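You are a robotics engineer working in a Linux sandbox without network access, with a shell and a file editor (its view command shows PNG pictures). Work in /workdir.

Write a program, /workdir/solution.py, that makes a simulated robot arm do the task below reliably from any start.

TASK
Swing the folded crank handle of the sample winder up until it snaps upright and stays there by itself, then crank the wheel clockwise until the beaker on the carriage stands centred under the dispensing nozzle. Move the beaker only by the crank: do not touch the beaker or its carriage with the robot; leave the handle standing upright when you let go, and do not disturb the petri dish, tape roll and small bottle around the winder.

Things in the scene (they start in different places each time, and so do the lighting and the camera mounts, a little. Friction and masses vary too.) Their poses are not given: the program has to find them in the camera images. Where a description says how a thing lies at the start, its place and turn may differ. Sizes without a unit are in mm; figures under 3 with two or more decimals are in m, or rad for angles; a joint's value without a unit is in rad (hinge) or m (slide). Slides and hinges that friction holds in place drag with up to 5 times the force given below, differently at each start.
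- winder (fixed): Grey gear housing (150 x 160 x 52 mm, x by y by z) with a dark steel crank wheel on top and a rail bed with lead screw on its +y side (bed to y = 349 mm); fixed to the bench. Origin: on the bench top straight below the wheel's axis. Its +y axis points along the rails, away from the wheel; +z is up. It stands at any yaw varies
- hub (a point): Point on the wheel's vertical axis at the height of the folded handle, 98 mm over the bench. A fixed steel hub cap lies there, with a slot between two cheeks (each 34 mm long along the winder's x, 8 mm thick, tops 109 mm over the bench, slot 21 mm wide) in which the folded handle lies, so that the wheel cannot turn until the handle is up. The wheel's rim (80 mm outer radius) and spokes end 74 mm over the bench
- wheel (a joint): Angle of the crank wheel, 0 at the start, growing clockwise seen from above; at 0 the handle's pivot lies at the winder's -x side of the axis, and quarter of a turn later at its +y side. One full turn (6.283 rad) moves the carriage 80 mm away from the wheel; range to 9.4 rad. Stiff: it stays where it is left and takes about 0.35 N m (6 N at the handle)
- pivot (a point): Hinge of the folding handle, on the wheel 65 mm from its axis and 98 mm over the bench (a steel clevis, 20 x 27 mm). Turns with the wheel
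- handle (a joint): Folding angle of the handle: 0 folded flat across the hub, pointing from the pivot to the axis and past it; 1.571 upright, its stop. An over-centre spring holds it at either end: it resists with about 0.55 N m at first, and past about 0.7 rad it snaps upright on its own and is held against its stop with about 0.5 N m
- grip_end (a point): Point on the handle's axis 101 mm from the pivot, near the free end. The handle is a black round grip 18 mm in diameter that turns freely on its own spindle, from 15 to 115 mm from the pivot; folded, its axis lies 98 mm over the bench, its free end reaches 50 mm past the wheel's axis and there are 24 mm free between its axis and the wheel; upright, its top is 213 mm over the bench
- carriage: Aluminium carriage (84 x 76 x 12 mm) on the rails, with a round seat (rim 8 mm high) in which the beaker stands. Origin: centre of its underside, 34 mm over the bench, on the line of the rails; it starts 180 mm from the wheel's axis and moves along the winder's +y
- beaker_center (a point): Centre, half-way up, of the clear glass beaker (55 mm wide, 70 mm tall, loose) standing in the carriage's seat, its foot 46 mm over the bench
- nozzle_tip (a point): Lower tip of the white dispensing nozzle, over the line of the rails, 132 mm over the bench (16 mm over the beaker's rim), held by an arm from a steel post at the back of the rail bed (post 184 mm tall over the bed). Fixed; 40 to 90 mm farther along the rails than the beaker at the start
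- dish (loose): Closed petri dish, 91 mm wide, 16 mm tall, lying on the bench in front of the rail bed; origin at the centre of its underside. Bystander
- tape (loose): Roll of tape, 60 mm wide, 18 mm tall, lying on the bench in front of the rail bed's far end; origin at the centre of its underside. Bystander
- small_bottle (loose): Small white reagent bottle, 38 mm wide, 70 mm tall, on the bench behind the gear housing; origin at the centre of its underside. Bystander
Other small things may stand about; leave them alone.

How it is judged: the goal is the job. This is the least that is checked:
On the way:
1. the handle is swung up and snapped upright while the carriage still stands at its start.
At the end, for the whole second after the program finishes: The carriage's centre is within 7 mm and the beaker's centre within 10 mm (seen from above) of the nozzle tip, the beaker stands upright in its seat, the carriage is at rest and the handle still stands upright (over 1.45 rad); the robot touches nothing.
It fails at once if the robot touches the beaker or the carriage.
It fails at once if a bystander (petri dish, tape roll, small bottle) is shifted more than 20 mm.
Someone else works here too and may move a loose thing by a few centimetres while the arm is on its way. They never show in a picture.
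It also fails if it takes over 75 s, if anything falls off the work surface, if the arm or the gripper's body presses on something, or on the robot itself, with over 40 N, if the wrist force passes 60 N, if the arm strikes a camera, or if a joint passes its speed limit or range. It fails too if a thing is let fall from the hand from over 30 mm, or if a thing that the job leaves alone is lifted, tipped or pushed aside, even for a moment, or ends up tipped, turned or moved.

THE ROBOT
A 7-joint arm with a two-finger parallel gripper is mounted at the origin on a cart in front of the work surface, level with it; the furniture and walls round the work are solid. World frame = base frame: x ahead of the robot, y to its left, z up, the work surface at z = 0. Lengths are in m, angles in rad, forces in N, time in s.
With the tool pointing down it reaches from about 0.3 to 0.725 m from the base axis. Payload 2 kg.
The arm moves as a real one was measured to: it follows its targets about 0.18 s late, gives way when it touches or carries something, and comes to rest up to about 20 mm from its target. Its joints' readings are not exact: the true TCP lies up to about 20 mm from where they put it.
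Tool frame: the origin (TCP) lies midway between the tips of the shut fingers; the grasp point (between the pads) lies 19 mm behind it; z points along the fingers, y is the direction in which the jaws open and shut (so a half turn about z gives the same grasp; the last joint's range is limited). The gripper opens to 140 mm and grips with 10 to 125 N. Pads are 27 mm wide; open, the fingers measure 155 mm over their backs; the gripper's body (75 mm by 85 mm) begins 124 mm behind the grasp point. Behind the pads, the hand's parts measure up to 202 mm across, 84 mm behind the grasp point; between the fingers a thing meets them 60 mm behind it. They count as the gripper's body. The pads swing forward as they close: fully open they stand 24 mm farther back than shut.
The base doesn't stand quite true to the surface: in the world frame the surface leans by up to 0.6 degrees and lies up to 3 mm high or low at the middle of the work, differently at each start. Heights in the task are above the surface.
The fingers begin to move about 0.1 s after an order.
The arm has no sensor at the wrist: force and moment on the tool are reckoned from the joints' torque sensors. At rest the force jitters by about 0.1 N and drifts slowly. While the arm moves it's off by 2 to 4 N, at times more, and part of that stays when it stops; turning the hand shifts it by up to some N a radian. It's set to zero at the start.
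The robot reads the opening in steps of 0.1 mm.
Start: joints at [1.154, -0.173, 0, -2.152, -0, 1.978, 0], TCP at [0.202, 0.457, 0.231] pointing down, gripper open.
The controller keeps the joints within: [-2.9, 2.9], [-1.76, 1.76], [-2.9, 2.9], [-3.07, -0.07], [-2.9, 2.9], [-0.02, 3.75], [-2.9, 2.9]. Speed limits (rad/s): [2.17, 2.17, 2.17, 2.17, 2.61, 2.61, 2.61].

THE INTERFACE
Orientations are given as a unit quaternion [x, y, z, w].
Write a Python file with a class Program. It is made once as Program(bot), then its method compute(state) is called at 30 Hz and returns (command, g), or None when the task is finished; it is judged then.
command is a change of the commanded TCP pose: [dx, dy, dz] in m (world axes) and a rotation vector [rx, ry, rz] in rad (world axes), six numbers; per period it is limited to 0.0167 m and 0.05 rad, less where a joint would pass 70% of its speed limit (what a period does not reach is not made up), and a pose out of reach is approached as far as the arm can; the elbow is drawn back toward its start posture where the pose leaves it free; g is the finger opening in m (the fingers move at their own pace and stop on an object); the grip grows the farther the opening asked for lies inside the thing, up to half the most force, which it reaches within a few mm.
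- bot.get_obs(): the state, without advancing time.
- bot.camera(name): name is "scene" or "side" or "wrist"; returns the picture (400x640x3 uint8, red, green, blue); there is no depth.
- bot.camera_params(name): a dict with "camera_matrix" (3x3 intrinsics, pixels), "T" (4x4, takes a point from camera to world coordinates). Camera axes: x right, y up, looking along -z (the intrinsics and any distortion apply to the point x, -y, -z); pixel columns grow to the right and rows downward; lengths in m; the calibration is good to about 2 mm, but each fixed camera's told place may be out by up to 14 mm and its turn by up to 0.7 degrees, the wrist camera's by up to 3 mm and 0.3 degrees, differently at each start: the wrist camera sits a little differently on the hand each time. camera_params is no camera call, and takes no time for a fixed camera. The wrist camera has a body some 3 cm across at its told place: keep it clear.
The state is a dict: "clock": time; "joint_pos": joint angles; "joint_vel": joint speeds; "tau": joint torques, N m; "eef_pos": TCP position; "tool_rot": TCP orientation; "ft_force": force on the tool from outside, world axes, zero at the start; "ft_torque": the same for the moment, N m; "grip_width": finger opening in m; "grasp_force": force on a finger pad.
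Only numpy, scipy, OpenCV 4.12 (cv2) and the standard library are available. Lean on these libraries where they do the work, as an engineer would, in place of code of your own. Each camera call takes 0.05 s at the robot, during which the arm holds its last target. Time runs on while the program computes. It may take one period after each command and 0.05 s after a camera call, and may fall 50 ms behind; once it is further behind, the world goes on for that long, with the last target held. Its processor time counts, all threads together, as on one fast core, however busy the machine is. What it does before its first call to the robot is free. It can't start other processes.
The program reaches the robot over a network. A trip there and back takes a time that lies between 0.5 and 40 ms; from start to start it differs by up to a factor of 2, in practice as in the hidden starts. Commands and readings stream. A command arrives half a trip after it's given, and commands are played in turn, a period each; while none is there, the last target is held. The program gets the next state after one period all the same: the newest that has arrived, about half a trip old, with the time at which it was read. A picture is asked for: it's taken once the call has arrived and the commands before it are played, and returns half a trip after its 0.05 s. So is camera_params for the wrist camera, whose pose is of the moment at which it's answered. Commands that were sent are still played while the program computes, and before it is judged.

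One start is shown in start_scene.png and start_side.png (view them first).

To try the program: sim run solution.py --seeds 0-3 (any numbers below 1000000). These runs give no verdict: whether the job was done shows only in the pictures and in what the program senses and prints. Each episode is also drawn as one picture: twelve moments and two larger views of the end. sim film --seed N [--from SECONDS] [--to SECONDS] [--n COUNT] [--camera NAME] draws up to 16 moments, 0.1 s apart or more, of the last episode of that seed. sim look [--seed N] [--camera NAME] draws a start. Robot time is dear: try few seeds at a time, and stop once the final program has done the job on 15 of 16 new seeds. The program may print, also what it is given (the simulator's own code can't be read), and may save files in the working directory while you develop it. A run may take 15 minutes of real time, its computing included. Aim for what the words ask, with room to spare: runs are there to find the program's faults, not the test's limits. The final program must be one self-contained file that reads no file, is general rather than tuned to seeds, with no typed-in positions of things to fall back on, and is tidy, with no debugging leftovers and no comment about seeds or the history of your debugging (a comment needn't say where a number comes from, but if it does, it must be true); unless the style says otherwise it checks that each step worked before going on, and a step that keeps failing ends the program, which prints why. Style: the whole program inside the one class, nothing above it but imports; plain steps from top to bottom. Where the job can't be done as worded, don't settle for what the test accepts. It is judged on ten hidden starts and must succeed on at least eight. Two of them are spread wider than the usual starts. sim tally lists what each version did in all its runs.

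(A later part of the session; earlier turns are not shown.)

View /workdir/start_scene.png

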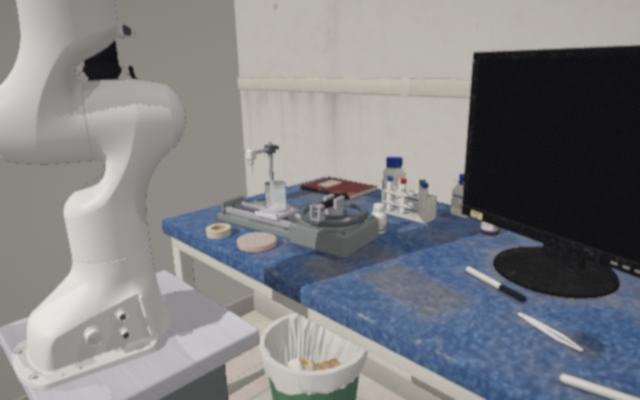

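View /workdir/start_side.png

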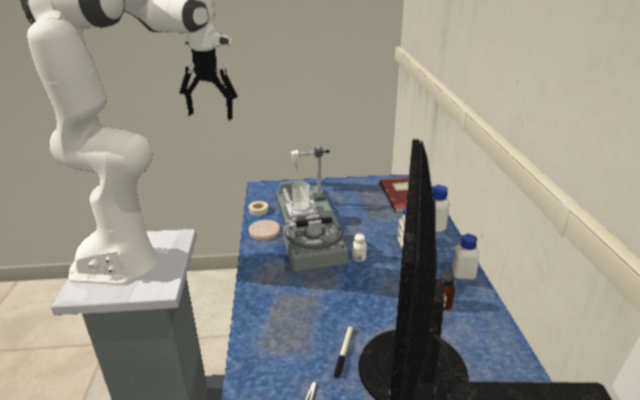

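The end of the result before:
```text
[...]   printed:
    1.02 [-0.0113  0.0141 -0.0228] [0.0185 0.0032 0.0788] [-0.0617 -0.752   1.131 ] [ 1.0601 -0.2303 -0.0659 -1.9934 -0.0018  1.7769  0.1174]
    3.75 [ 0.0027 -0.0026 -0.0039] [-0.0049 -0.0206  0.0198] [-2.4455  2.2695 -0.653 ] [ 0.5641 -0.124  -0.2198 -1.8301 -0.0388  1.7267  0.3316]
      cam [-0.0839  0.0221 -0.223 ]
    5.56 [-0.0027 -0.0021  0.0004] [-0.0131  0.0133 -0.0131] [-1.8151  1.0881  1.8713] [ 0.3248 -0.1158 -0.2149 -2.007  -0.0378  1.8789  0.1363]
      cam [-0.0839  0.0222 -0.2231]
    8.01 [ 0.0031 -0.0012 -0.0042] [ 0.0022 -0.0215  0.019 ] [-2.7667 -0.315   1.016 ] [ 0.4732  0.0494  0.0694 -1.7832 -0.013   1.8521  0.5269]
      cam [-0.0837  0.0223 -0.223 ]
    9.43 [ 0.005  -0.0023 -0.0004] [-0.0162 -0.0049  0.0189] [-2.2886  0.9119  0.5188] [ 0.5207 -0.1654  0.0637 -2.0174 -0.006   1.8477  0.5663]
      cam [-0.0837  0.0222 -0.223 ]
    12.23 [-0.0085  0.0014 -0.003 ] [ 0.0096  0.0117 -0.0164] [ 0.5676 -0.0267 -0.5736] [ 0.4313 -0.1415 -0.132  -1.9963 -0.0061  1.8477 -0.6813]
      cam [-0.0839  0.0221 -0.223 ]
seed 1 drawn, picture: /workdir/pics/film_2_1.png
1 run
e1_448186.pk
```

```bash
cd /workdir; cat > dev/show.py <<'E'
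import pickle,sys,cv2,numpy as np
sh=pickle.load(open(sys.argv[1],'rb'))[0]
ims=[s[1][:,:,::-1] for s in sh if s[0]=='wrist']
for i,im in enumerate(ims): cv2.imwrite(f'/tmp/w{i}.png',cv2.resize(im,None,fx=2.5,fy=2.5,interpolation=cv2.INTER_CUBIC))
if len(ims)%2: ims.append(ims[0]*0)
cv2.imwrite('/tmp/all.png',np.vstack([np.hstack(ims[i:i+2]) for i in range(0,len(ims),2)]))
E
python3 dev/show.py data/e1_448186.pk
```

View /tmp/all.png

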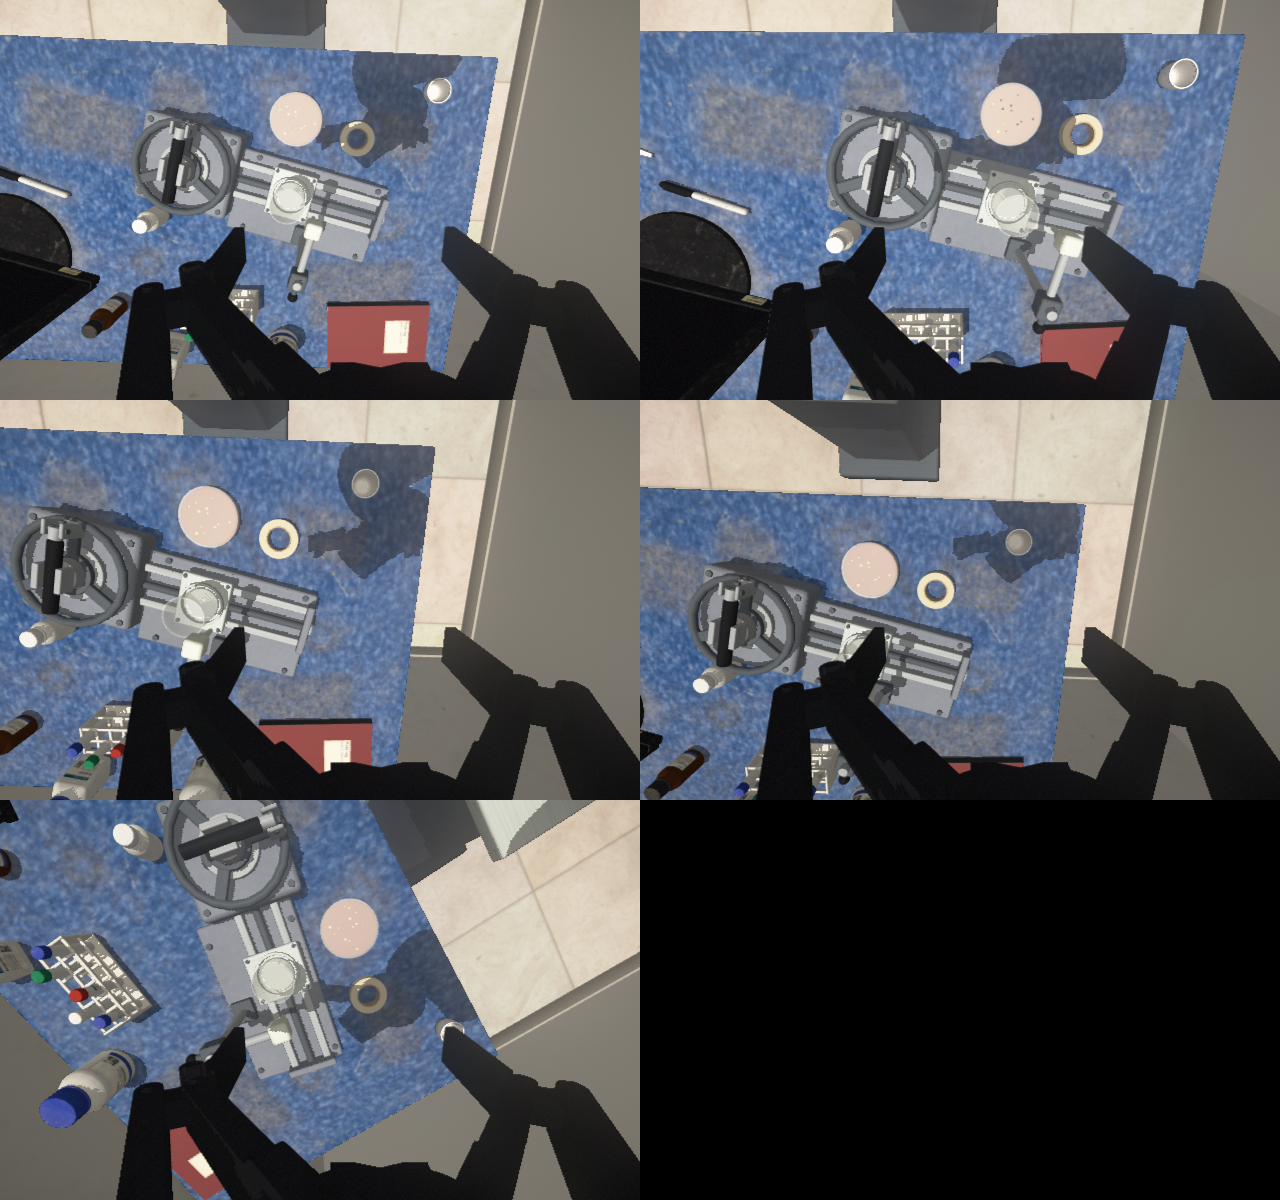

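```bash
cd /workdir; cat > dev/rect.py <<'E'
import pickle,sys,cv2,numpy as np
sh=pickle.load(open(sys.argv[1],'rb'))[0]
sh=[s for s in sh if s[0]=='wrist']
im=sh[1][1][:,:,::-1]; a=cv2.resize(im[90:340,170:500],None,fx=4.5,fy=4.5,interpolation=cv2.INTER_CUBIC); cv2.imwrite('/tmp/a.png',a)
im=sh[4][1][:,:,::-1]; a=cv2.resize(im[0:300,130:400],None,fx=4.5,fy=4.5,interpolation=cv2.INTER_CUBIC); cv2.imwrite('/tmp/b.png',a)
E
python3 dev/rect.py data/e1_448186.pk
```

View /tmp/a.png

View /tmp/b.png

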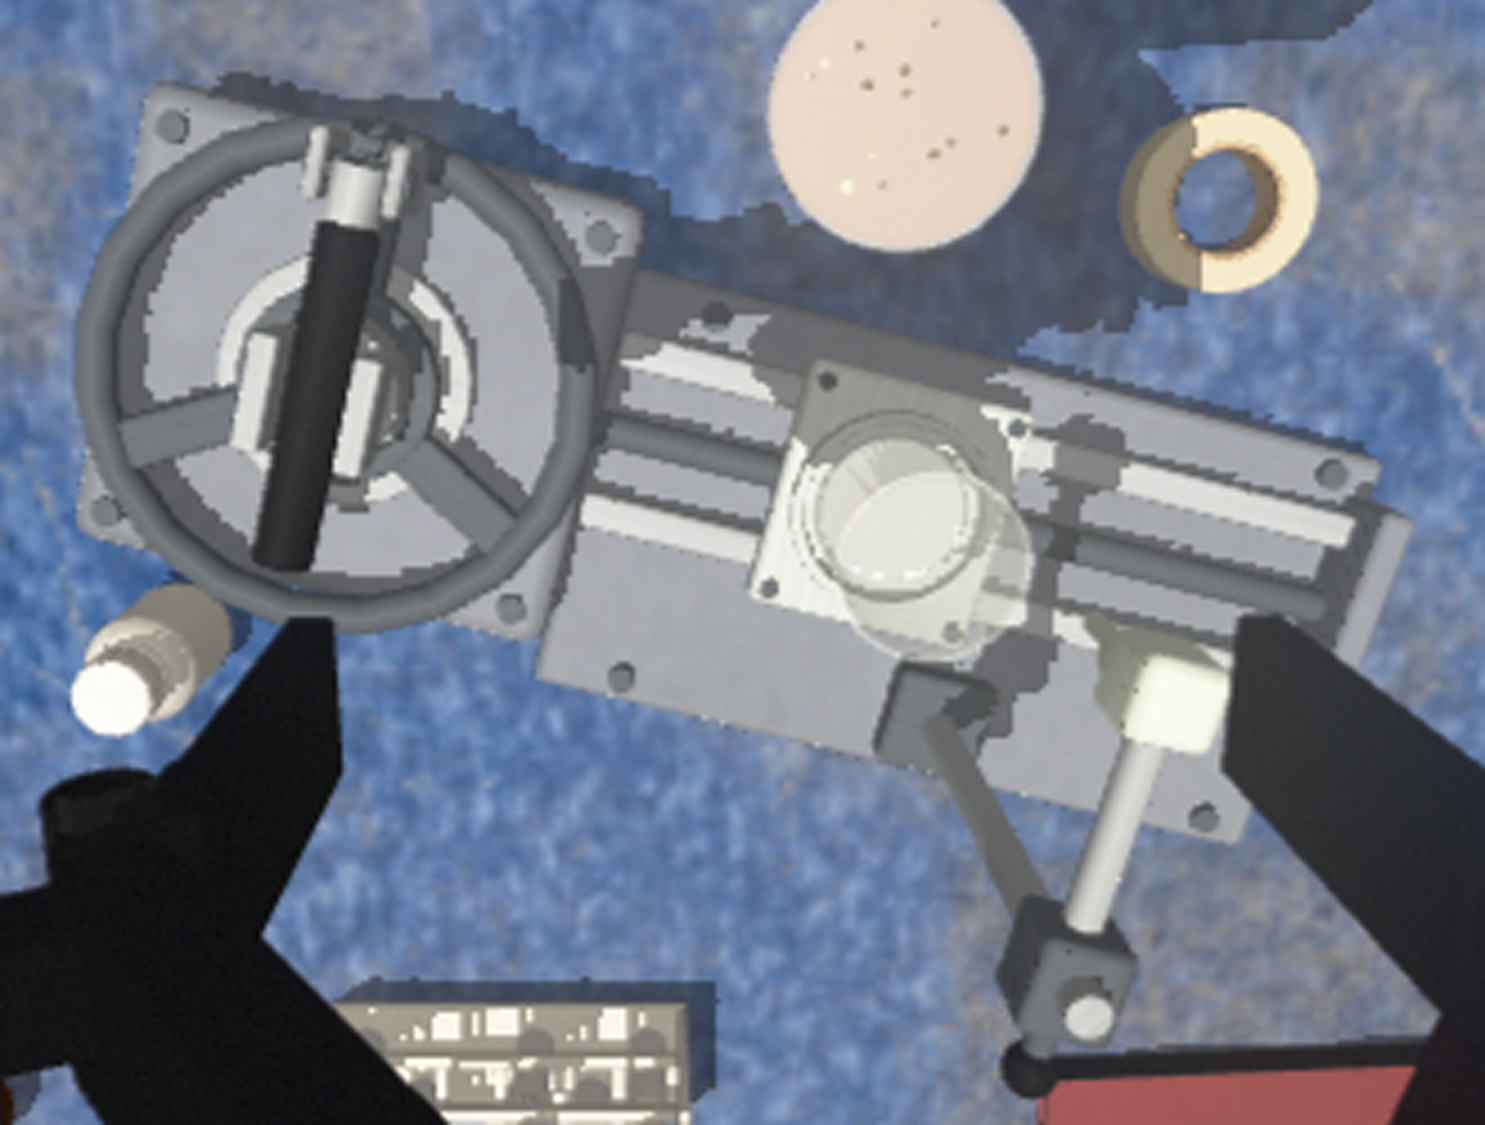

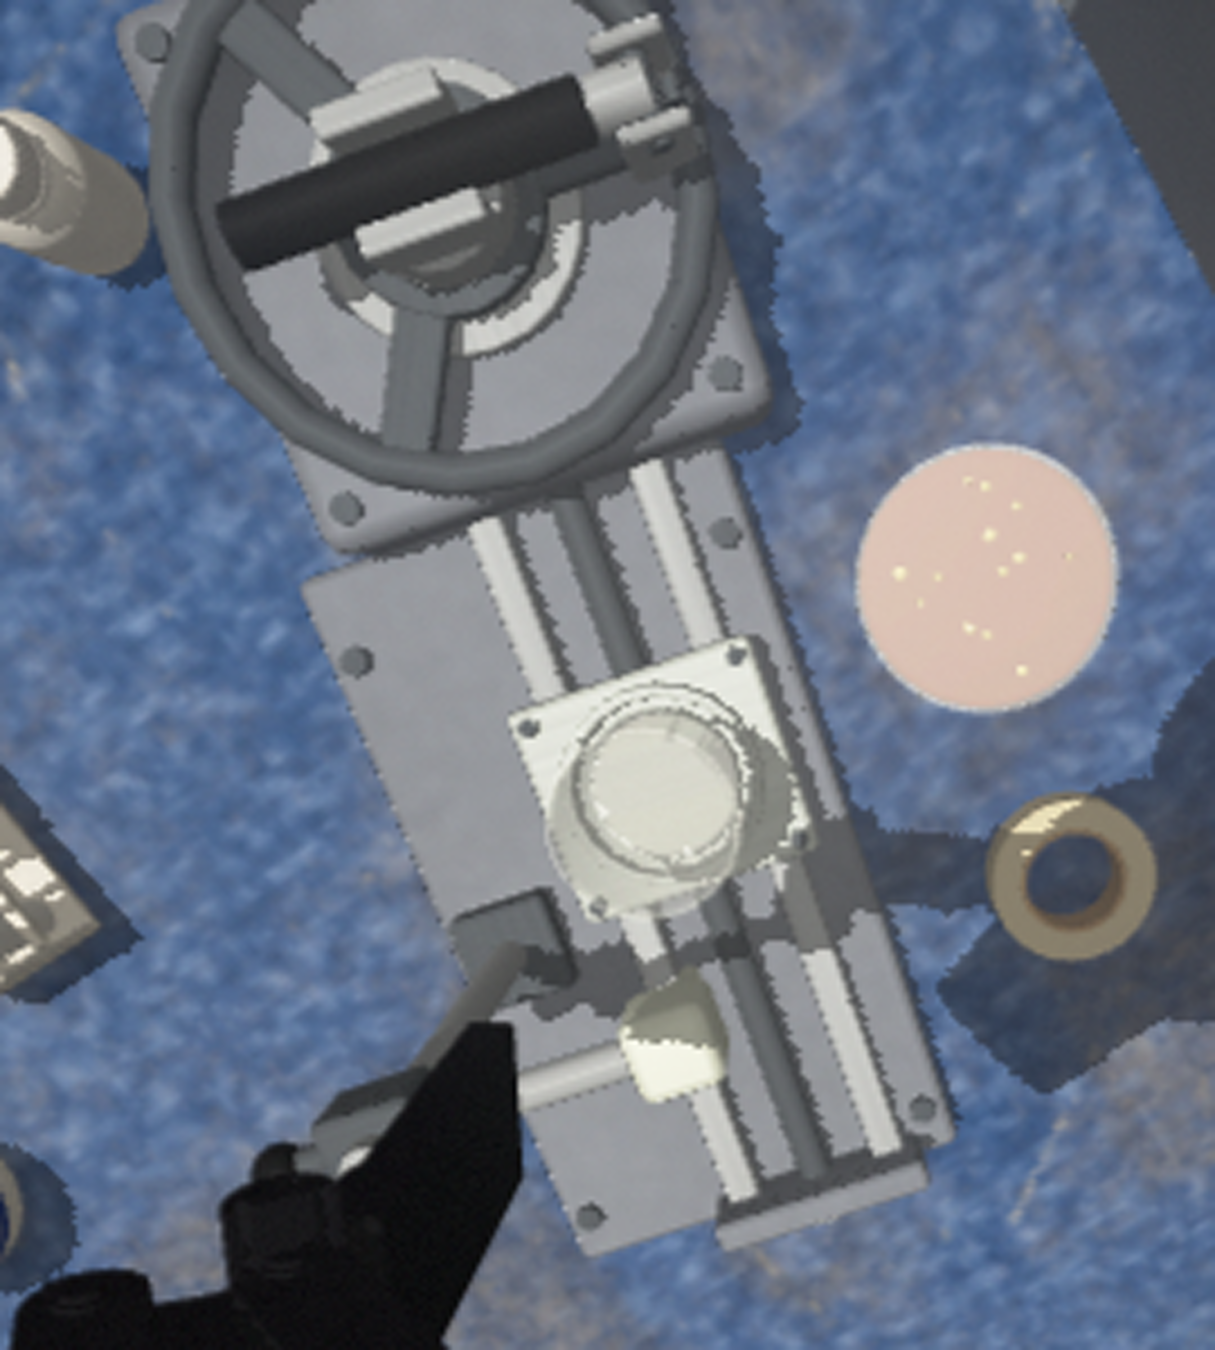

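```bash
cd /workdir; cat > dev/lib.py <<'E'
import pickle,sys,cv2,numpy as np
from scipy.spatial.transform import Rotation as R
np.set_printoptions(precision=4,suppress=True,linewidth=160)
def proj(p,P):
    T=np.array(p['T']);K=np.array(p['camera_matrix'])
    c=(P-T[:3,3])@T[:3,:3]*[1,-1,-1]
    return c[...,:2]/c[...,2:]*K[0,0]+K[:2,2]
def ray(p,uv,z):
    T=np.array(p['T']);K=np.array(p['camera_matrix'])
    d=T[:3,:3]@(np.r_[(np.array(uv)-K[:2,2])/K[0,0],1]*[1,-1,-1])
    return T[:3,3]+d*(z-T[2,3])/d[2]
E
cat > dev/m0.py <<'E'
from lib import *
from scipy.optimize import least_squares
sh=[s for s in pickle.load(open('data/e1_448186.pk','rb'))[0] if s[0]=='wrist']
A=lambda u,v:((u+.5)/4.5-.5+170,(v+.5)/4.5-.5+90)
B=lambda u,v:((u+.5)/4.5-.5+130,(v+.5)/4.5-.5)
pts=dict(hb_pp=((511,607),(346,508)),hb_mp=((600,237),(725,373)),hb_pm=((107,511),(152,44)),bb_mn=((716,314),(726,532)),bb_pn=((621,676),(356,660)),bb_mf=((1331,472),(922,1108)),bb_pf=((1204,817),(589,1216)),
 cb_mn=((828,381),(736,655)),cb_pn=((769,587),(528,727)),cb_mf=((1017,429),(799,838)),cb_pf=((953,632),(598,906)),
 hend=((283,566),(232,238)),hst=((348,226),(586,108)),head=((1178,703),(680,1065)),bedpn=((540,677),(303,590)),bedpf=((1238,841),(590,1254)),posttop=((1089,1017),(358,1166)),
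 railp=((1350,532),(884,1150)),screw=((1322,605),(817,1172)))
out={}
for k,(a,b) in pts.items():
    r=least_squares(lambda P:np.r_[proj(sh[1][2],P)-A(*a),proj(sh[4][2],P)-B(*b)],[.5,.1,.05]); out[k]=r.x; print(k,r.x,r.fun)
o=(out['hb_mp']+out['hb_pm'])/2; d=out['bb_pf']-out['bb_pn']+out['bb_mf']-out['bb_mn']; yaw=np.arctan2(-d[0],d[1]);o[2]=0
print(o,yaw)
for k in out: print(k,np.round(1000*R.from_euler('z',-yaw).apply(out[k]-o),1))
E
PYTHONPATH=dev python3 dev/m0.py
```

```text
Traceback (most recent call last):
  File "/workdir/dev/m0.py", line 1, in <module>
    from lib import *
  File "/workdir/dev/lib.py", line 1, in <module>
    import pickle,sys,cv2,numpy as np
ModuleNotFoundError: No module named 'cv2'
```

```bash
cd /workdir; echo $PYTHONPATH; python3 dev/m0.py
```

```text
hb_pp [ 0.594  -0.0332  0.0123] [-0.0283  0.0318  0.0374  0.0036]
hb_mp [0.4609 0.0027 0.0115] [ 0.0692 -0.0843 -0.1068 -0.0089]
hb_pm [ 0.5561 -0.1782  0.0121] [ 0.0629 -0.0673 -0.0727 -0.0076]
bb_mn [ 0.4923  0.0436 -0.0303] [ 0.0748 -0.0914 -0.1175 -0.0097]
bb_pn [ 0.6351  0.0049 -0.0231] [-0.0034  0.0038  0.0046  0.0004]
bb_mf [ 0.559   0.2861 -0.0416] [-0.0619  0.0804  0.115   0.0085]
bb_pf [ 0.7035  0.2447 -0.0334] [-0.1252  0.1503  0.2003  0.0171]
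cb_mn [0.5116 0.0819 0.0111] [ 0.1668 -0.205  -0.2676 -0.022 ]
cb_pn [0.589  0.0616 0.0065] [ 0.012  -0.0141 -0.0177 -0.0016]
cb_mf [0.531  0.1506 0.004 ] [ 0.1053 -0.1319 -0.1781 -0.0141]
cb_pf [0.6085 0.1305 0.0028] [-0.0561  0.0671  0.0869  0.0075]
hend [ 0.5574 -0.0951  0.0786] [ 0.1983 -0.2163 -0.2424 -0.0245]
hst [ 0.4538 -0.0713  0.0638] [ 0.0915 -0.1074 -0.1287 -0.0114]
head [0.5754 0.1601 0.1494] [ 0.5259 -0.6425 -0.8673 -0.0719]
bedpn [ 0.6384 -0.0282 -0.0321] [ 0.1536 -0.1712 -0.2006 -0.0195]
bedpf [ 0.7122  0.258  -0.0294] [-0.0522  0.0628  0.084   0.0072]
posttop [0.6429 0.1281 0.1892] [-0.5855  0.6684  0.8479  0.0792]
railp [ 0.5777  0.2841 -0.0186] [-0.272   0.3505  0.4992  0.0376]
screw [ 0.6064  0.2763 -0.0179] [-0.1537  0.1947  0.2733  0.0212]
[ 0.5085 -0.0877  0.    ] -0.27322581586469663
hb_pp [67.7 75.6 12.3]
hb_mp [-70.3  74.2  11.5]
hb_pm [ 70.3 -74.2  12.1]
bb_mn [-51.  122.  -30.3]
bb_pn [ 96.9 123.3 -23.1]
bb_mf [-52.2 373.5 -41.6]
bb_pf [ 98.1 372.7 -33.4]
cb_mn [-42.8 164.1  11.1]
cb_pn [ 37.2 165.5   6.5]
cb_mf [-42.7 235.5   4. ]
cb_pf [ 37.4 237.2   2.8]
hend [49.1  6.1 78.6]
hst [-57.1   1.   63.8]
head [ -2.4 256.7 149.4]
bedpn [109.1  92.4 -32.1]
bedpf [102.9 387.9 -29.4]
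posttop [ 71.2 244.1 189.2]
railp [-33.7 376.7 -18.6]
screw [ -4.  376.9 -17.9]
```

```bash
cd /workdir; cat > dev/e2.py <<'E'
import numpy as np, cv2, pickle, time, os, sys
sys.path.insert(0,'/workdir/dev')
E
cat dev/e1.py | sed '/def run/,$d' > dev/e2.py; cat >> dev/e2.py <<'E'
    def run(s):
        s.p=np.array(s.st['eef_pos']); s.r=R.from_quat(s.st['tool_rot'])
        yield from s.move([0.28,0.40,0.34],down(0.8),hold=0)
        yield from s.move([0.55,0.08,0.36],down(0)); s.shot()
        o=np.array([0.506,-0.078,0]); y=-0.273; W=R.from_euler('z',y)
        for p,dy,t in [([0.10,0.245,0.27],0,0),([0.04,0.245,0.26],0,0),([-0.03,0.245,0.26],0,-0.6),([0.05,0.12,0.27],0,0),([0.04,0,0.26],0,0),([0.04,0,0.17],0,0),([0.04,0,0.14],0,0),([-0.02,0,0.16],0,-0.5),([0.0,0.07,0.2],0,0),([0.0,0.1,0.25],1.3,-0.5)]:
            yield from s.move(o+W.apply(p),down(y+dy,t),hold=20); s.shot()
        pickle.dump((s.shots,s.log),open(f'/workdir/data/e2.pk','wb'))
E
sim run dev/e2.py --seeds 1; python3 dev/show.py data/e2.pk
```

View /tmp/all.png

```text
seed 1: ran (23.04 s)
  peaks (forces smoothed over 0.04 s; joint_speed as a share of its limit): {'wrist_N': 2.16, 'joint_speed': 0.56}
  printed:
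    0.86 [-0.0113  0.0141 -0.0228] [0.0185 0.0032 0.0788] [-0.6126  0.2722  0.8355] [ 1.0601 -0.2303 -0.0659 -1.9934 -0.0018  1.7769  0.1174]
    4.19 [ 0.0028 -0.0024 -0.0038] [-0.0099 -0.0217 -0.0037] [-2.0297  3.0828 -1.9577] [ 0.4107 -0.027  -0.2587 -1.6702 -0.0201  1.6641  0.1573]
      cam [-0.0839  0.0221 -0.223 ]
    5.9 [-0.0005 -0.0033 -0.0042] [-0.0122 -0.004   0.0189] [-4.1659  0.5216  0.4409] [ 0.3071  0.4043 -0.1464 -1.3182  0.0452  1.7205  0.4199]
      cam [-0.0839  0.0219 -0.2229]
    7.11 [ 0.0017  0.002  -0.0021] [0.003  0.0175 0.0154] [-1.1483  1.623   0.4211] [ 0.3116  0.241  -0.0872 -1.5681  0.0282  1.7917  0.478 ]
      cam [-0.0839  0.0221 -0.2225]
    8.99 [-0.0011  0.0008 -0.0045] [-0.0073  0.0251  0.0012] [-4.609   2.4908 -0.3024] [ 0.3127 -0.3456  0.1379 -2.4601 -0.5626  2.4815  1.1068]
      cam [-0.0839  0.022  -0.223 ]
    10.88 [ 0.0034 -0.0024 -0.0051] [-0.0162 -0.0198 -0.0099] [-1.1793  1.3881  0.2184] [ 0.2094  0.0693 -0.1687 -1.787  -0.0058  1.8743  0.3257]
      cam [-0.0837  0.0223 -0.223 ]
    12.35 [ 0.0034  0.0002 -0.0021] [-0.0024  0.0121 -0.0095] [-2.392  -0.2171  0.5172] [ 0.0256 -0.0069 -0.1829 -1.8906 -0.0057  1.8722  0.1269]
      cam [-0.0838  0.0224 -0.2229]
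    13.66 [-0.0027 -0.0013 -0.0052] [-0.0076  0.0197 -0.0115] [-2.2123  1.8883  1.4281] [-0.0351  0.0444 -0.1254 -2.0699 -0.0058  2.0957  0.1269]
      cam [-0.0838  0.0221 -0.2229]
    14.87 [-0.0035 -0.0013 -0.0009] [-0.0083  0.0163 -0.0111] [-3.7476  1.9789 -0.5093] [-0.0712  0.0669 -0.0894 -2.112  -0.0058  2.1639  0.1269]
      cam [-0.0838  0.0221 -0.2229]
    16.57 [-0.0018  0.002  -0.0042] [0.0085 0.0215 0.0103] [-3.8229  0.9114 -0.5032] [-0.1598 -0.4735  0.0272 -2.8605 -0.1611  2.8573  0.2746]
      cam [-0.0838  0.0221 -0.223 ]
    18.28 [ 0.0029 -0.0056 -0.0058] [-0.0172 -0.0188 -0.0142] [-3.4338  1.1027  1.0793] [-0.0568 -0.081   0.035  -2.1508 -0.0162  2.0889  0.2732]
      cam [-0.0838  0.0219 -0.2231]
    21.62 [ 0.001 -0.004 -0.007] [-0.0112  0.0042 -0.0194] [ 0.5613 -1.5176 -1.0767] [ 0.0734 -0.2656 -0.2697 -2.3251  0.4791  2.1997 -1.4618]
      cam [-0.0838  0.022  -0.2229]
seed 1 drawn, picture: /workdir/pics/film_3_1.png
1 run
```

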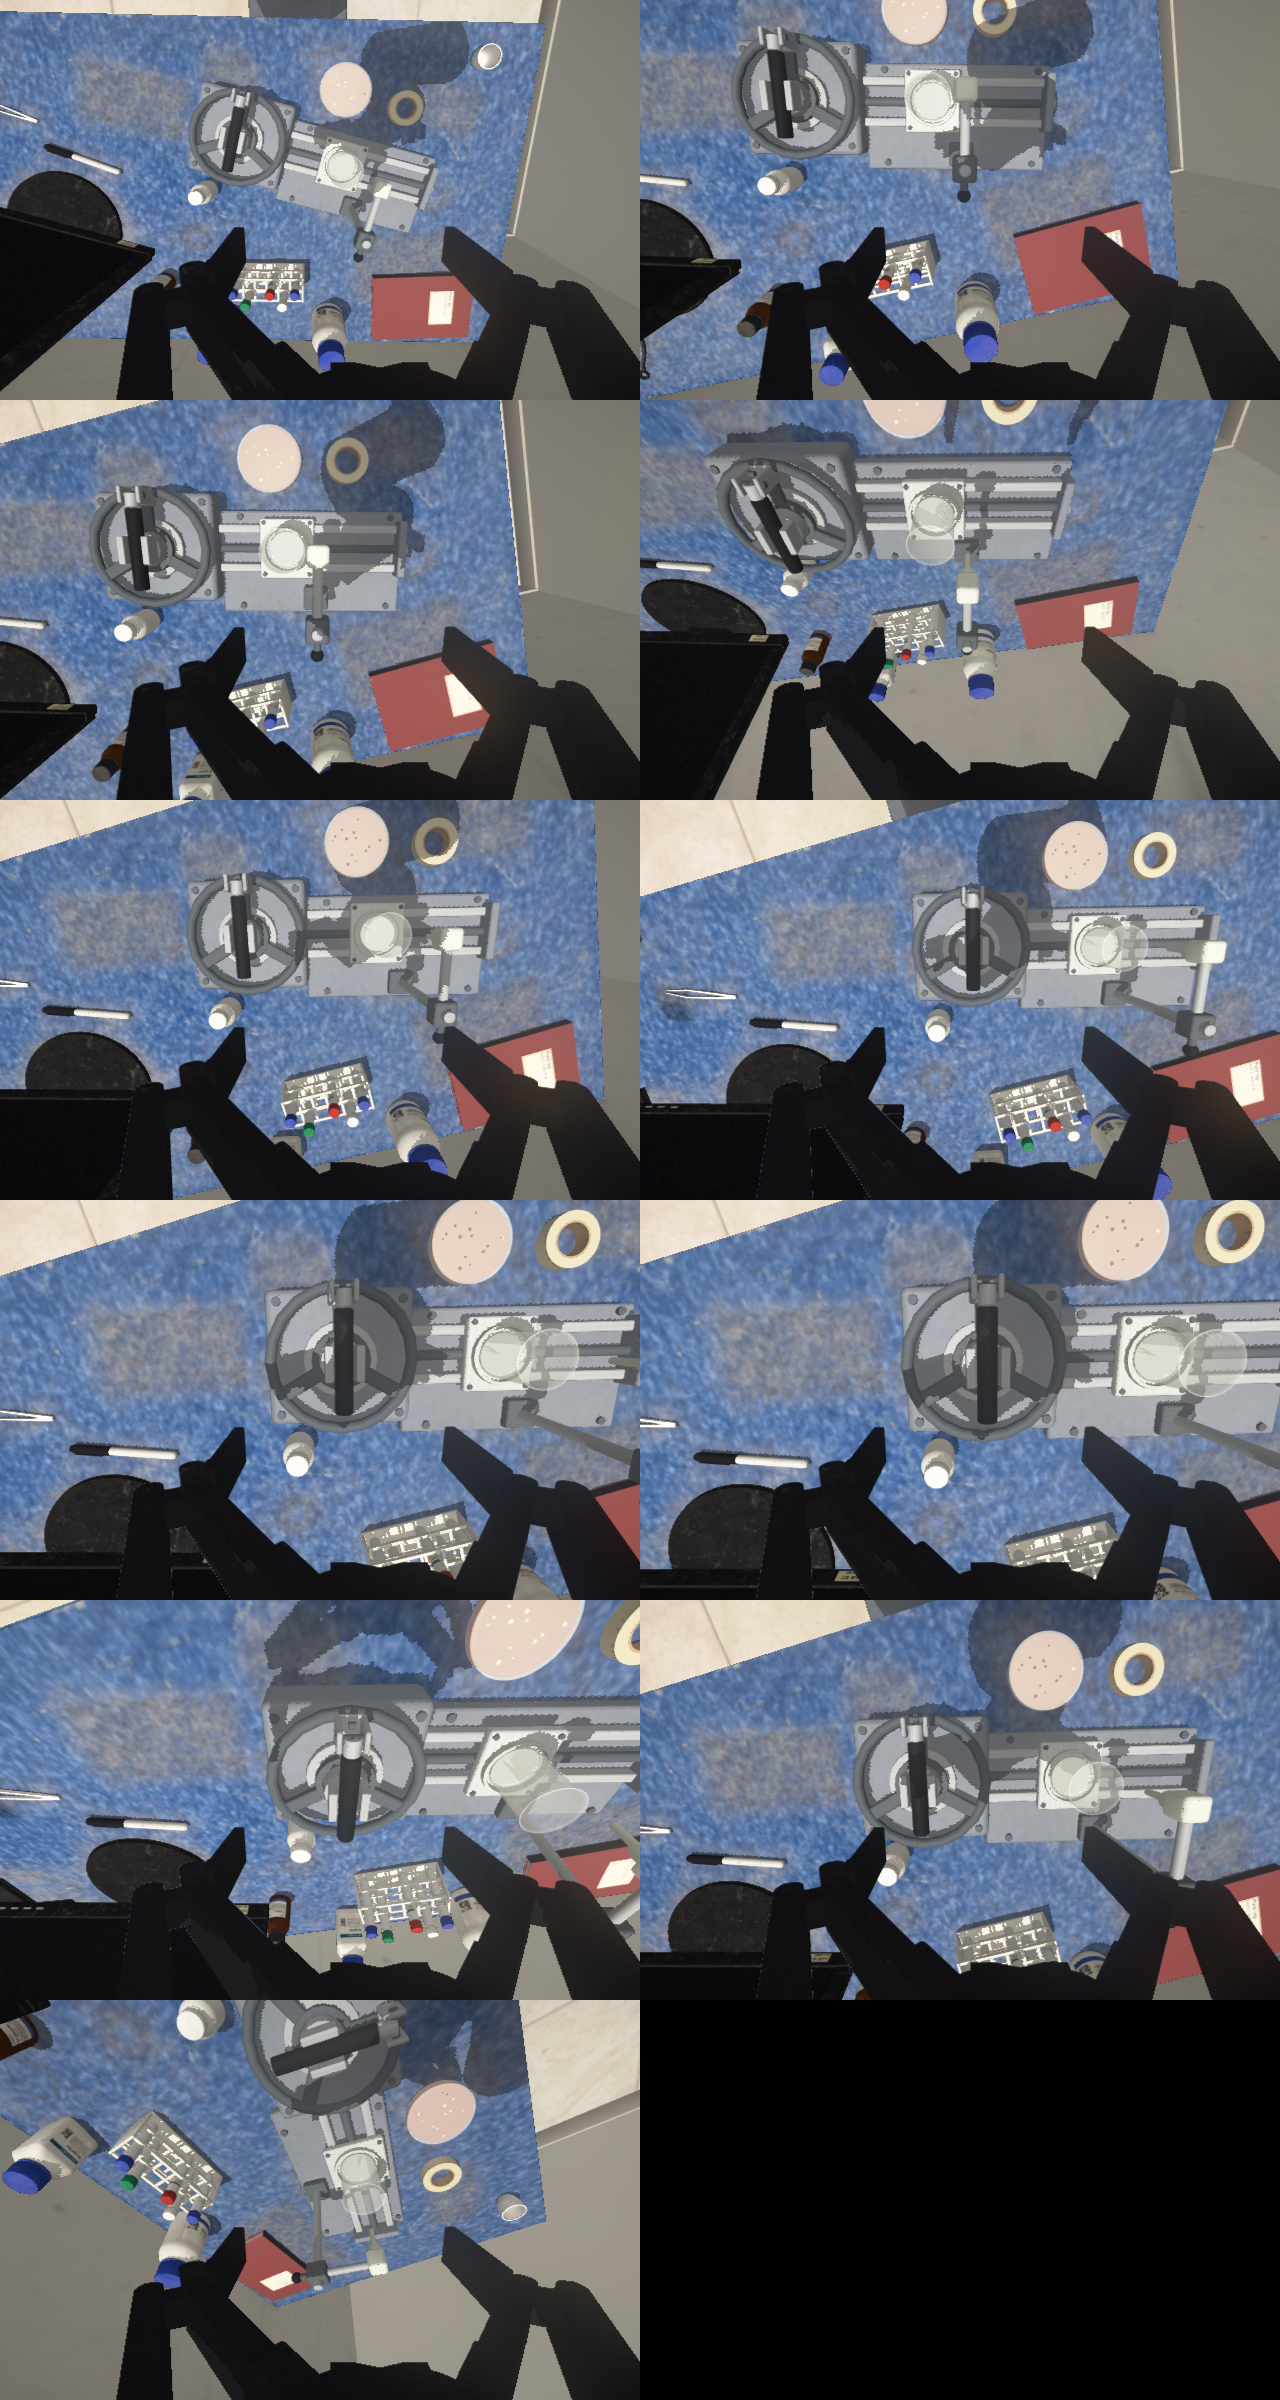

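```bash
cd /workdir; cat > dev/rect.py <<'E'
from lib import *
sh=pickle.load(open('data/e2.pk','rb'))[0]
def crop(i,x0,y0,x1,y1,f): return cv2.resize(sh[i][1][y0:y1,x0:x1,::-1],None,fx=f,fy=f,interpolation=cv2.INTER_CUBIC)
cv2.imwrite('/tmp/a.png',np.vstack([crop(7,250,65,640,250,4),crop(8,250,70,640,260,4)]))
cv2.imwrite('/tmp/b.png',np.vstack([crop(2,80,70,420,270,4),crop(3,80,50,420,270,4)]))
E
python3 dev/rect.py
```

View /tmp/a.png

View /tmp/b.png

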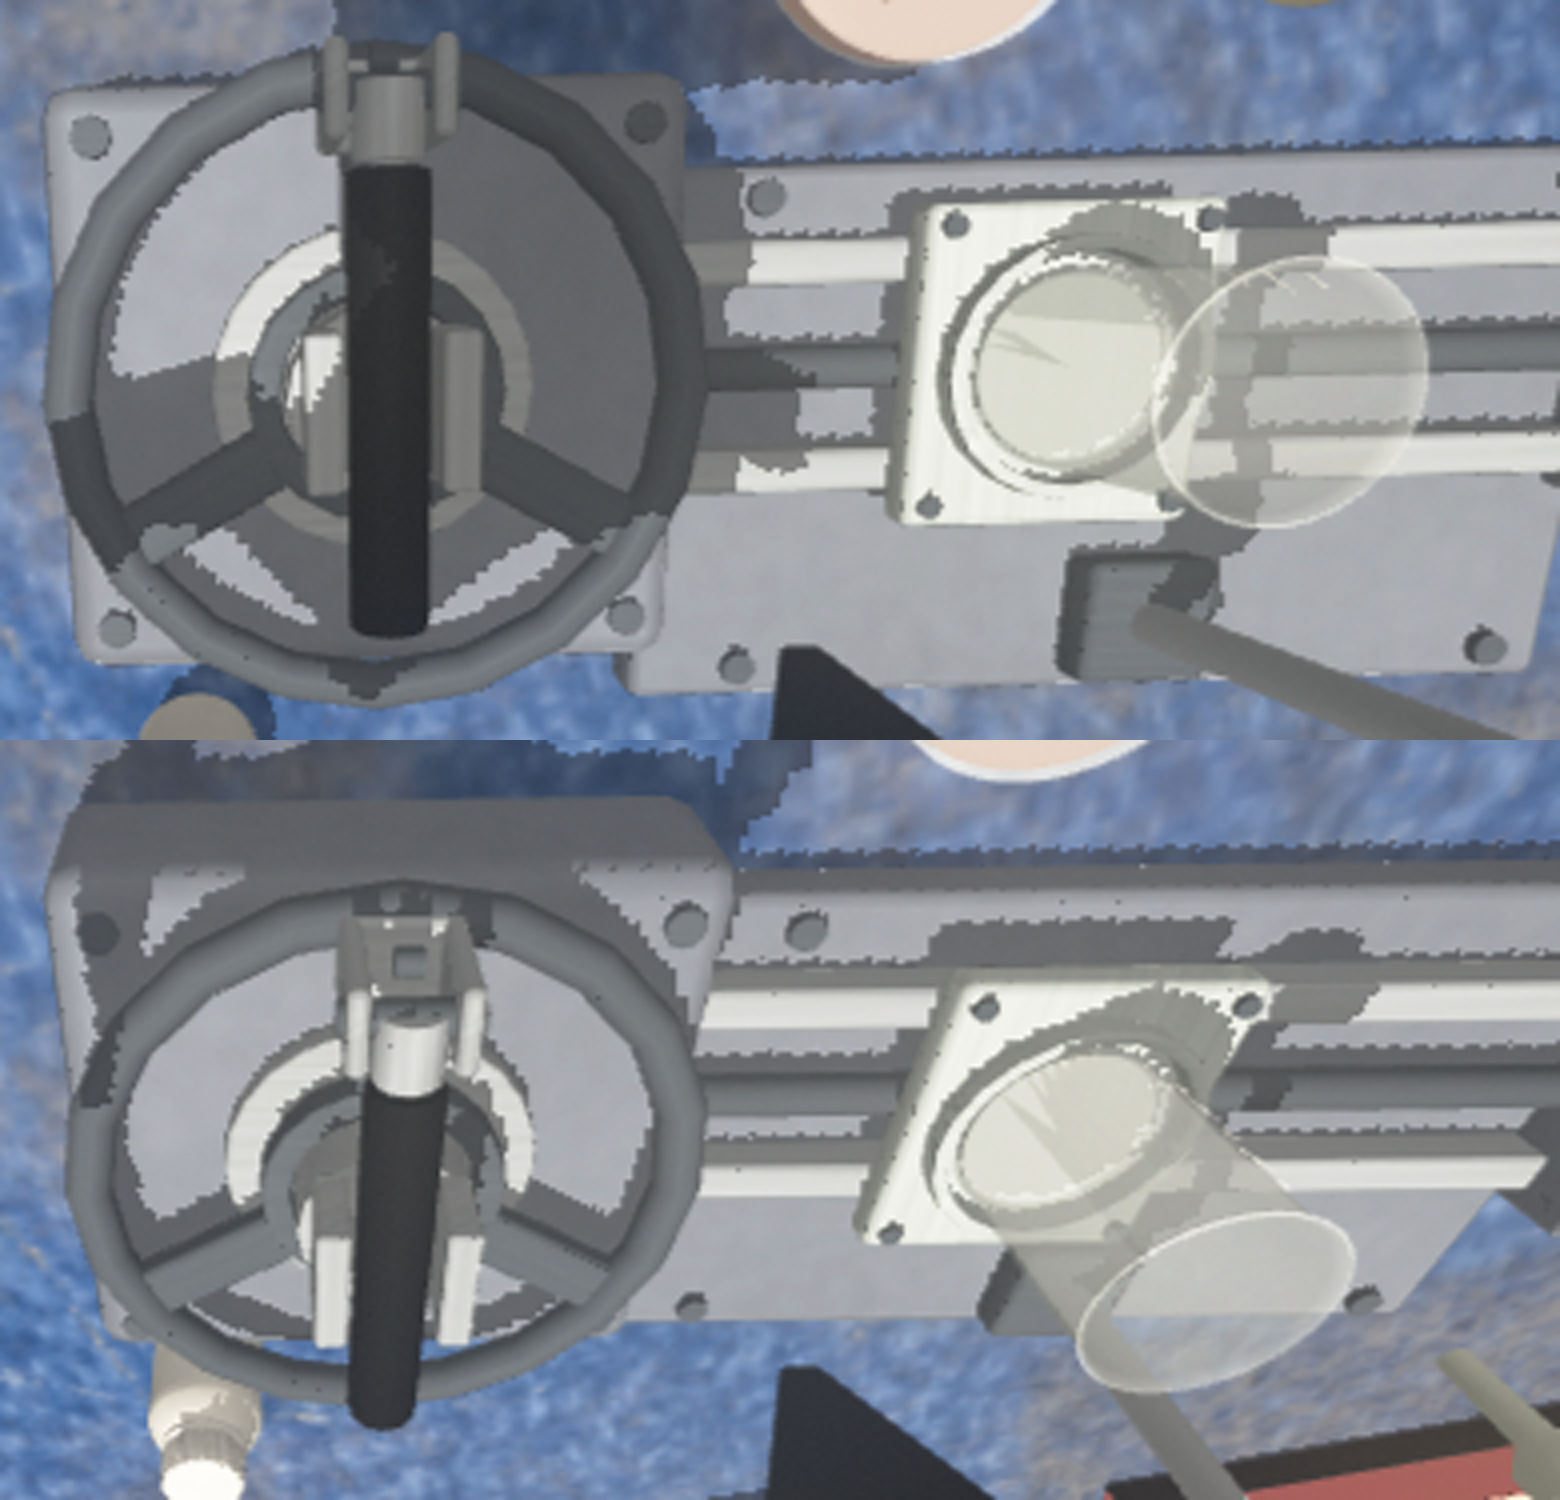

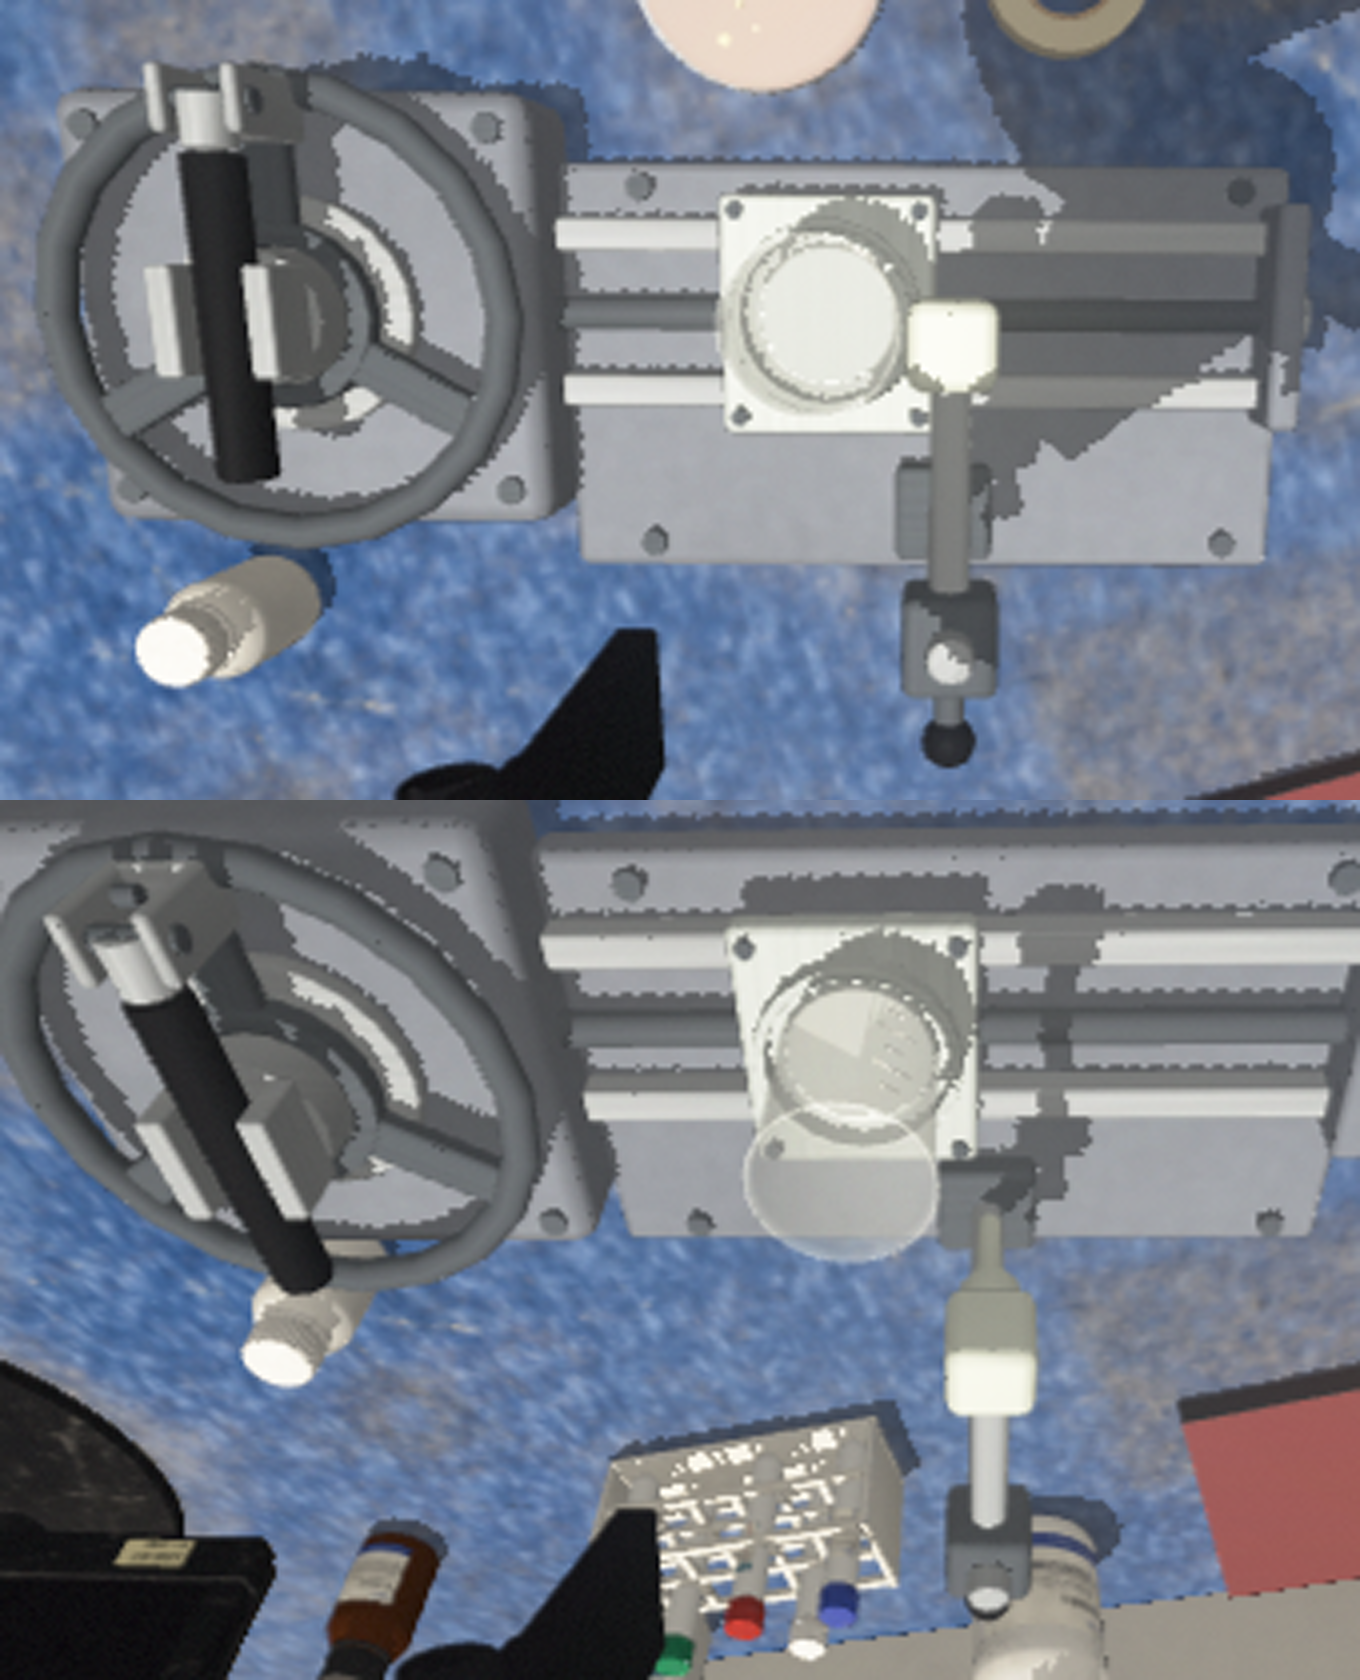

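```bash
cd /workdir; cat > dev/m1.py <<'E'
from lib import *
from scipy.optimize import least_squares
s2=pickle.load(open('data/e2.pk','rb'))[0]; s1=[s for s in pickle.load(open('data/e1_448186.pk','rb'))[0] if s[0]=='wrist']
def cv(d,x0,y0,f,oy=0): return {k:((u+.5)/f-.5+x0,(v-oy+.5)/f-.5+y0) for k,(u,v) in d.items()}
pts=dict(hb_pp=((511,607),(346,508)),hb_mp=((600,237),(725,373)),hb_pm=((107,511),(152,44)),bb_mn=((716,314),(726,532)),bb_pn=((621,676),(356,660)),bb_mf=((1331,472),(922,1108)),bb_pf=((1204,817),(589,1216)),
 cb_mn=((828,381),(736,655)),cb_pn=((769,587),(528,727)),cb_mf=((1017,429),(799,838)),cb_pf=((953,632),(598,906)),head=((1178,703),(680,1065)),bedpn=((540,677),(303,590)),bedpf=((1238,841),(590,1254)),rail_m=((1350,532),(884,1150)),screw=((1322,605),(817,1172)))
V=[(s2[7],cv(dict(hb_mm=(90,136),hb_mp=(645,121),hb_pm=(117,629),hb_pp=(625,615),bb_mn=(766,197),bb_pn=(737,665),bb_pf=(1486,648),cb_mn=(955,223),cb_pn=(928,506),cb_mf=(1211,218),cb_pf=(1170,499),k_mm=(321,335),k_pm=(323,493),k_mp=(463,326),k_pp=(461,491),bedpf=(1530,667)),250,65,4)),
(s2[8],cv(dict(hb_mm=(97,933),hb_mp=(686,926),bb_mn=(806,930),bb_pn=(691,1306),bb_pf=(1362,1299),cb_mn=(985,1007),cb_mf=(1246,1004),cb_pn=(890,1232),k_mm=(334,1238),k_pm=(333,1345),k_mp=(466,1237),k_pp=(455,1344),tip=(1450,1360),bedpf=(1393,1311)),250,70,4,740)),
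(s2[2],cv(dict(hb_mm=(80,124),hb_mp=(485,127),hb_pp=(511,490),hb_pm=(130,488),bb_mn=(639,185),bb_mf=(1241,190),bb_pn=(655,540),bb_pf=(1221,543),cb_mn=(734,208),cb_mf=(920,209),cb_pn=(740,414),cb_pf=(918,416),k_mm=(155,268),k_pm=(170,375),k_mp=(254,266),k_pp=(268,378),head=(953,347),post=(948,662),knob=(948,741),bedpn=(583,562),bedpf=(1266,564),bedmf=(1288,170),rail_m=(1265,238),rail_p=(1256,394),screw=(1262,316),clampa=(902,694),clampb=(996,696),foota=(896,556),footb=(990,557)),80,70,4)),
(s2[3],cv(dict(hb_mp=(441,872),hb_pp=(553,1221),bb_mn=(628,883),bb_mf=(1345,877),bb_pn=(699,1222),bb_pf=(1269,1222),cb_mn=(743,947),cb_mf=(958,946),cb_pn=(774,1148),cb_pf=(959,1148),k_mm=(146,1127),k_pm=(203,1216),k_mp=(247,1127),k_pp=(298,1216),head=(991,1382),post=(988,1598),tip=(988,1208),bedpn=(631,1235),bedpf=(1311,1236),rail_p=(1326,1104),clampa=(947,1595),clampb=(1027,1596),foota=(940,1246),footb=(1032,1247)),80,50,4,800)),
(s1[1],cv({**{k:v[0] for k,v in pts.items()},'post':(1089,1017),'knob':(1029,1068),'hb_mm':(171,125),'foota':(874,755),'clampb':(1112,1048)},170,90,4.5)),(s1[4],cv({k:v[1] for k,v in pts.items()},130,0,4.5))]
names=sorted({k for _,d in V for k in d if not k.startswith(('k_','hb','cb'))})
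def model(x):
    M={k:x[6+3*i:9+3*i] for i,k in enumerate(names)}
    for a,sa in (('m',-1),('p',1)):
        for b,sb,c in (('m',-1,'n'),('p',1,'f')):
            M[f'k_{a}{b}']=np.array([sa*.017,sb*.0145,.109]); M[f'hb_{a}{b}']=np.array([sa*x[0],sb*x[1],.054]); M[f'cb_{a}{c}']=np.array([sa*x[2],.18+sb*x[3],.047])
    return M
n=6+3*len(names)
def res(x):
    M=model(x);r=[]
    for j,(s,d) in enumerate(V):
        q=x[n+6*j:n+6*j+6]; p=dict(s[2]); p['camera_matrix']=p['camera_matrix'].copy(); p['camera_matrix'][0,0]*=1+x[4]*FREE
        for k,uv in d.items(): r+=list(proj(p,R.from_rotvec(q[3:]).apply(M[k])+q[:3])-uv)
    return np.array(r)
for FREE in (0,1):
  x=np.r_[.064,.068,.036,.032,0,0,np.tile([0,.2,.03],len(names)),np.tile([.506,-.078,0,0,0,-.273],len(V))]
  r=least_squares(res,x,loss='soft_l1',f_scale=.5);x=r.x;print(np.std(r.fun),x[:6])
  if not FREE:
    for k,v in model(x).items(): print(k,np.round(v*1000,1))
  print(x[n:].reshape(-1,6))
E
python3 dev/m1.py
```

```text
0.3401038302975202 [ 0.062   0.0669  0.036   0.032  -0.072  -0.0682]
bb_mf [-44.7 329.9  22.8]
bb_mn [-44.9 109.9  22.3]
bb_pf [ 88.8 330.6  22. ]
bb_pn [ 87.7 109.9  22.9]
bedmf [-51.2 343.3  34.3]
bedpf [ 97.  348.5  18.6]
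bedpn [95.9 81.7 20.9]
clampa [ 84.3 209.5 196.8]
clampb [ 84.5 232.7 197.1]
foota [ 91.4 203.6  32.4]
footb [ 91.4 239.2  33.5]
head [ -0.9 221.4 194.2]
knob [101.5 221.  185.8]
post [ 73.1 220.8 205.3]
rail_m [-27.4 336.2  35.5]
rail_p [ 28.8 337.4  33.1]
screw [ -0.  337.9  32.2]
tip [ -0.8 220.9 132.8]
k_mm [-17.  -14.5 109. ]
hb_mm [-62.  -66.9  54. ]
cb_mn [-36. 148.  47.]
k_mp [-17.   14.5 109. ]
hb_mp [-62.   66.9  54. ]
cb_mf [-36. 212.  47.]
k_pm [ 17.  -14.5 109. ]
hb_pm [ 62.  -66.9  54. ]
cb_pn [ 36. 148.  47.]
k_pp [ 17.   14.5 109. ]
hb_pp [62.  66.9 54. ]
cb_pf [ 36. 212.  47.]
[[ 0.4982 -0.0753  0.0044 -0.019  -0.0111 -0.2577]
 [ 0.4992 -0.0668  0.0071 -0.0026 -0.0053 -0.2532]
 [ 0.5002 -0.0747  0.0074 -0.0176 -0.0121 -0.2645]
 [ 0.5018 -0.0631  0.0067  0.0026 -0.0143 -0.2534]
 [ 0.5013 -0.0762  0.0072 -0.0167 -0.0105 -0.2622]
 [ 0.5042 -0.072   0.0096 -0.0236 -0.0152 -0.2652]]
0.33402091599391276 [0.062  0.0669 0.036  0.032  0.0126 0.0049]
[[ 0.499  -0.0756  0.0007 -0.0197 -0.0109 -0.2581]
 [ 0.5012 -0.0675  0.0047 -0.0045 -0.0047 -0.2549]
 [ 0.5014 -0.0748  0.0026 -0.0155 -0.013  -0.2642]
 [ 0.5053 -0.064   0.0035  0.0042 -0.0165 -0.2523]
 [ 0.5024 -0.0763  0.0025 -0.0171 -0.0088 -0.2622]
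 [ 0.5048 -0.0708  0.0049 -0.0225 -0.013  -0.2645]]
```

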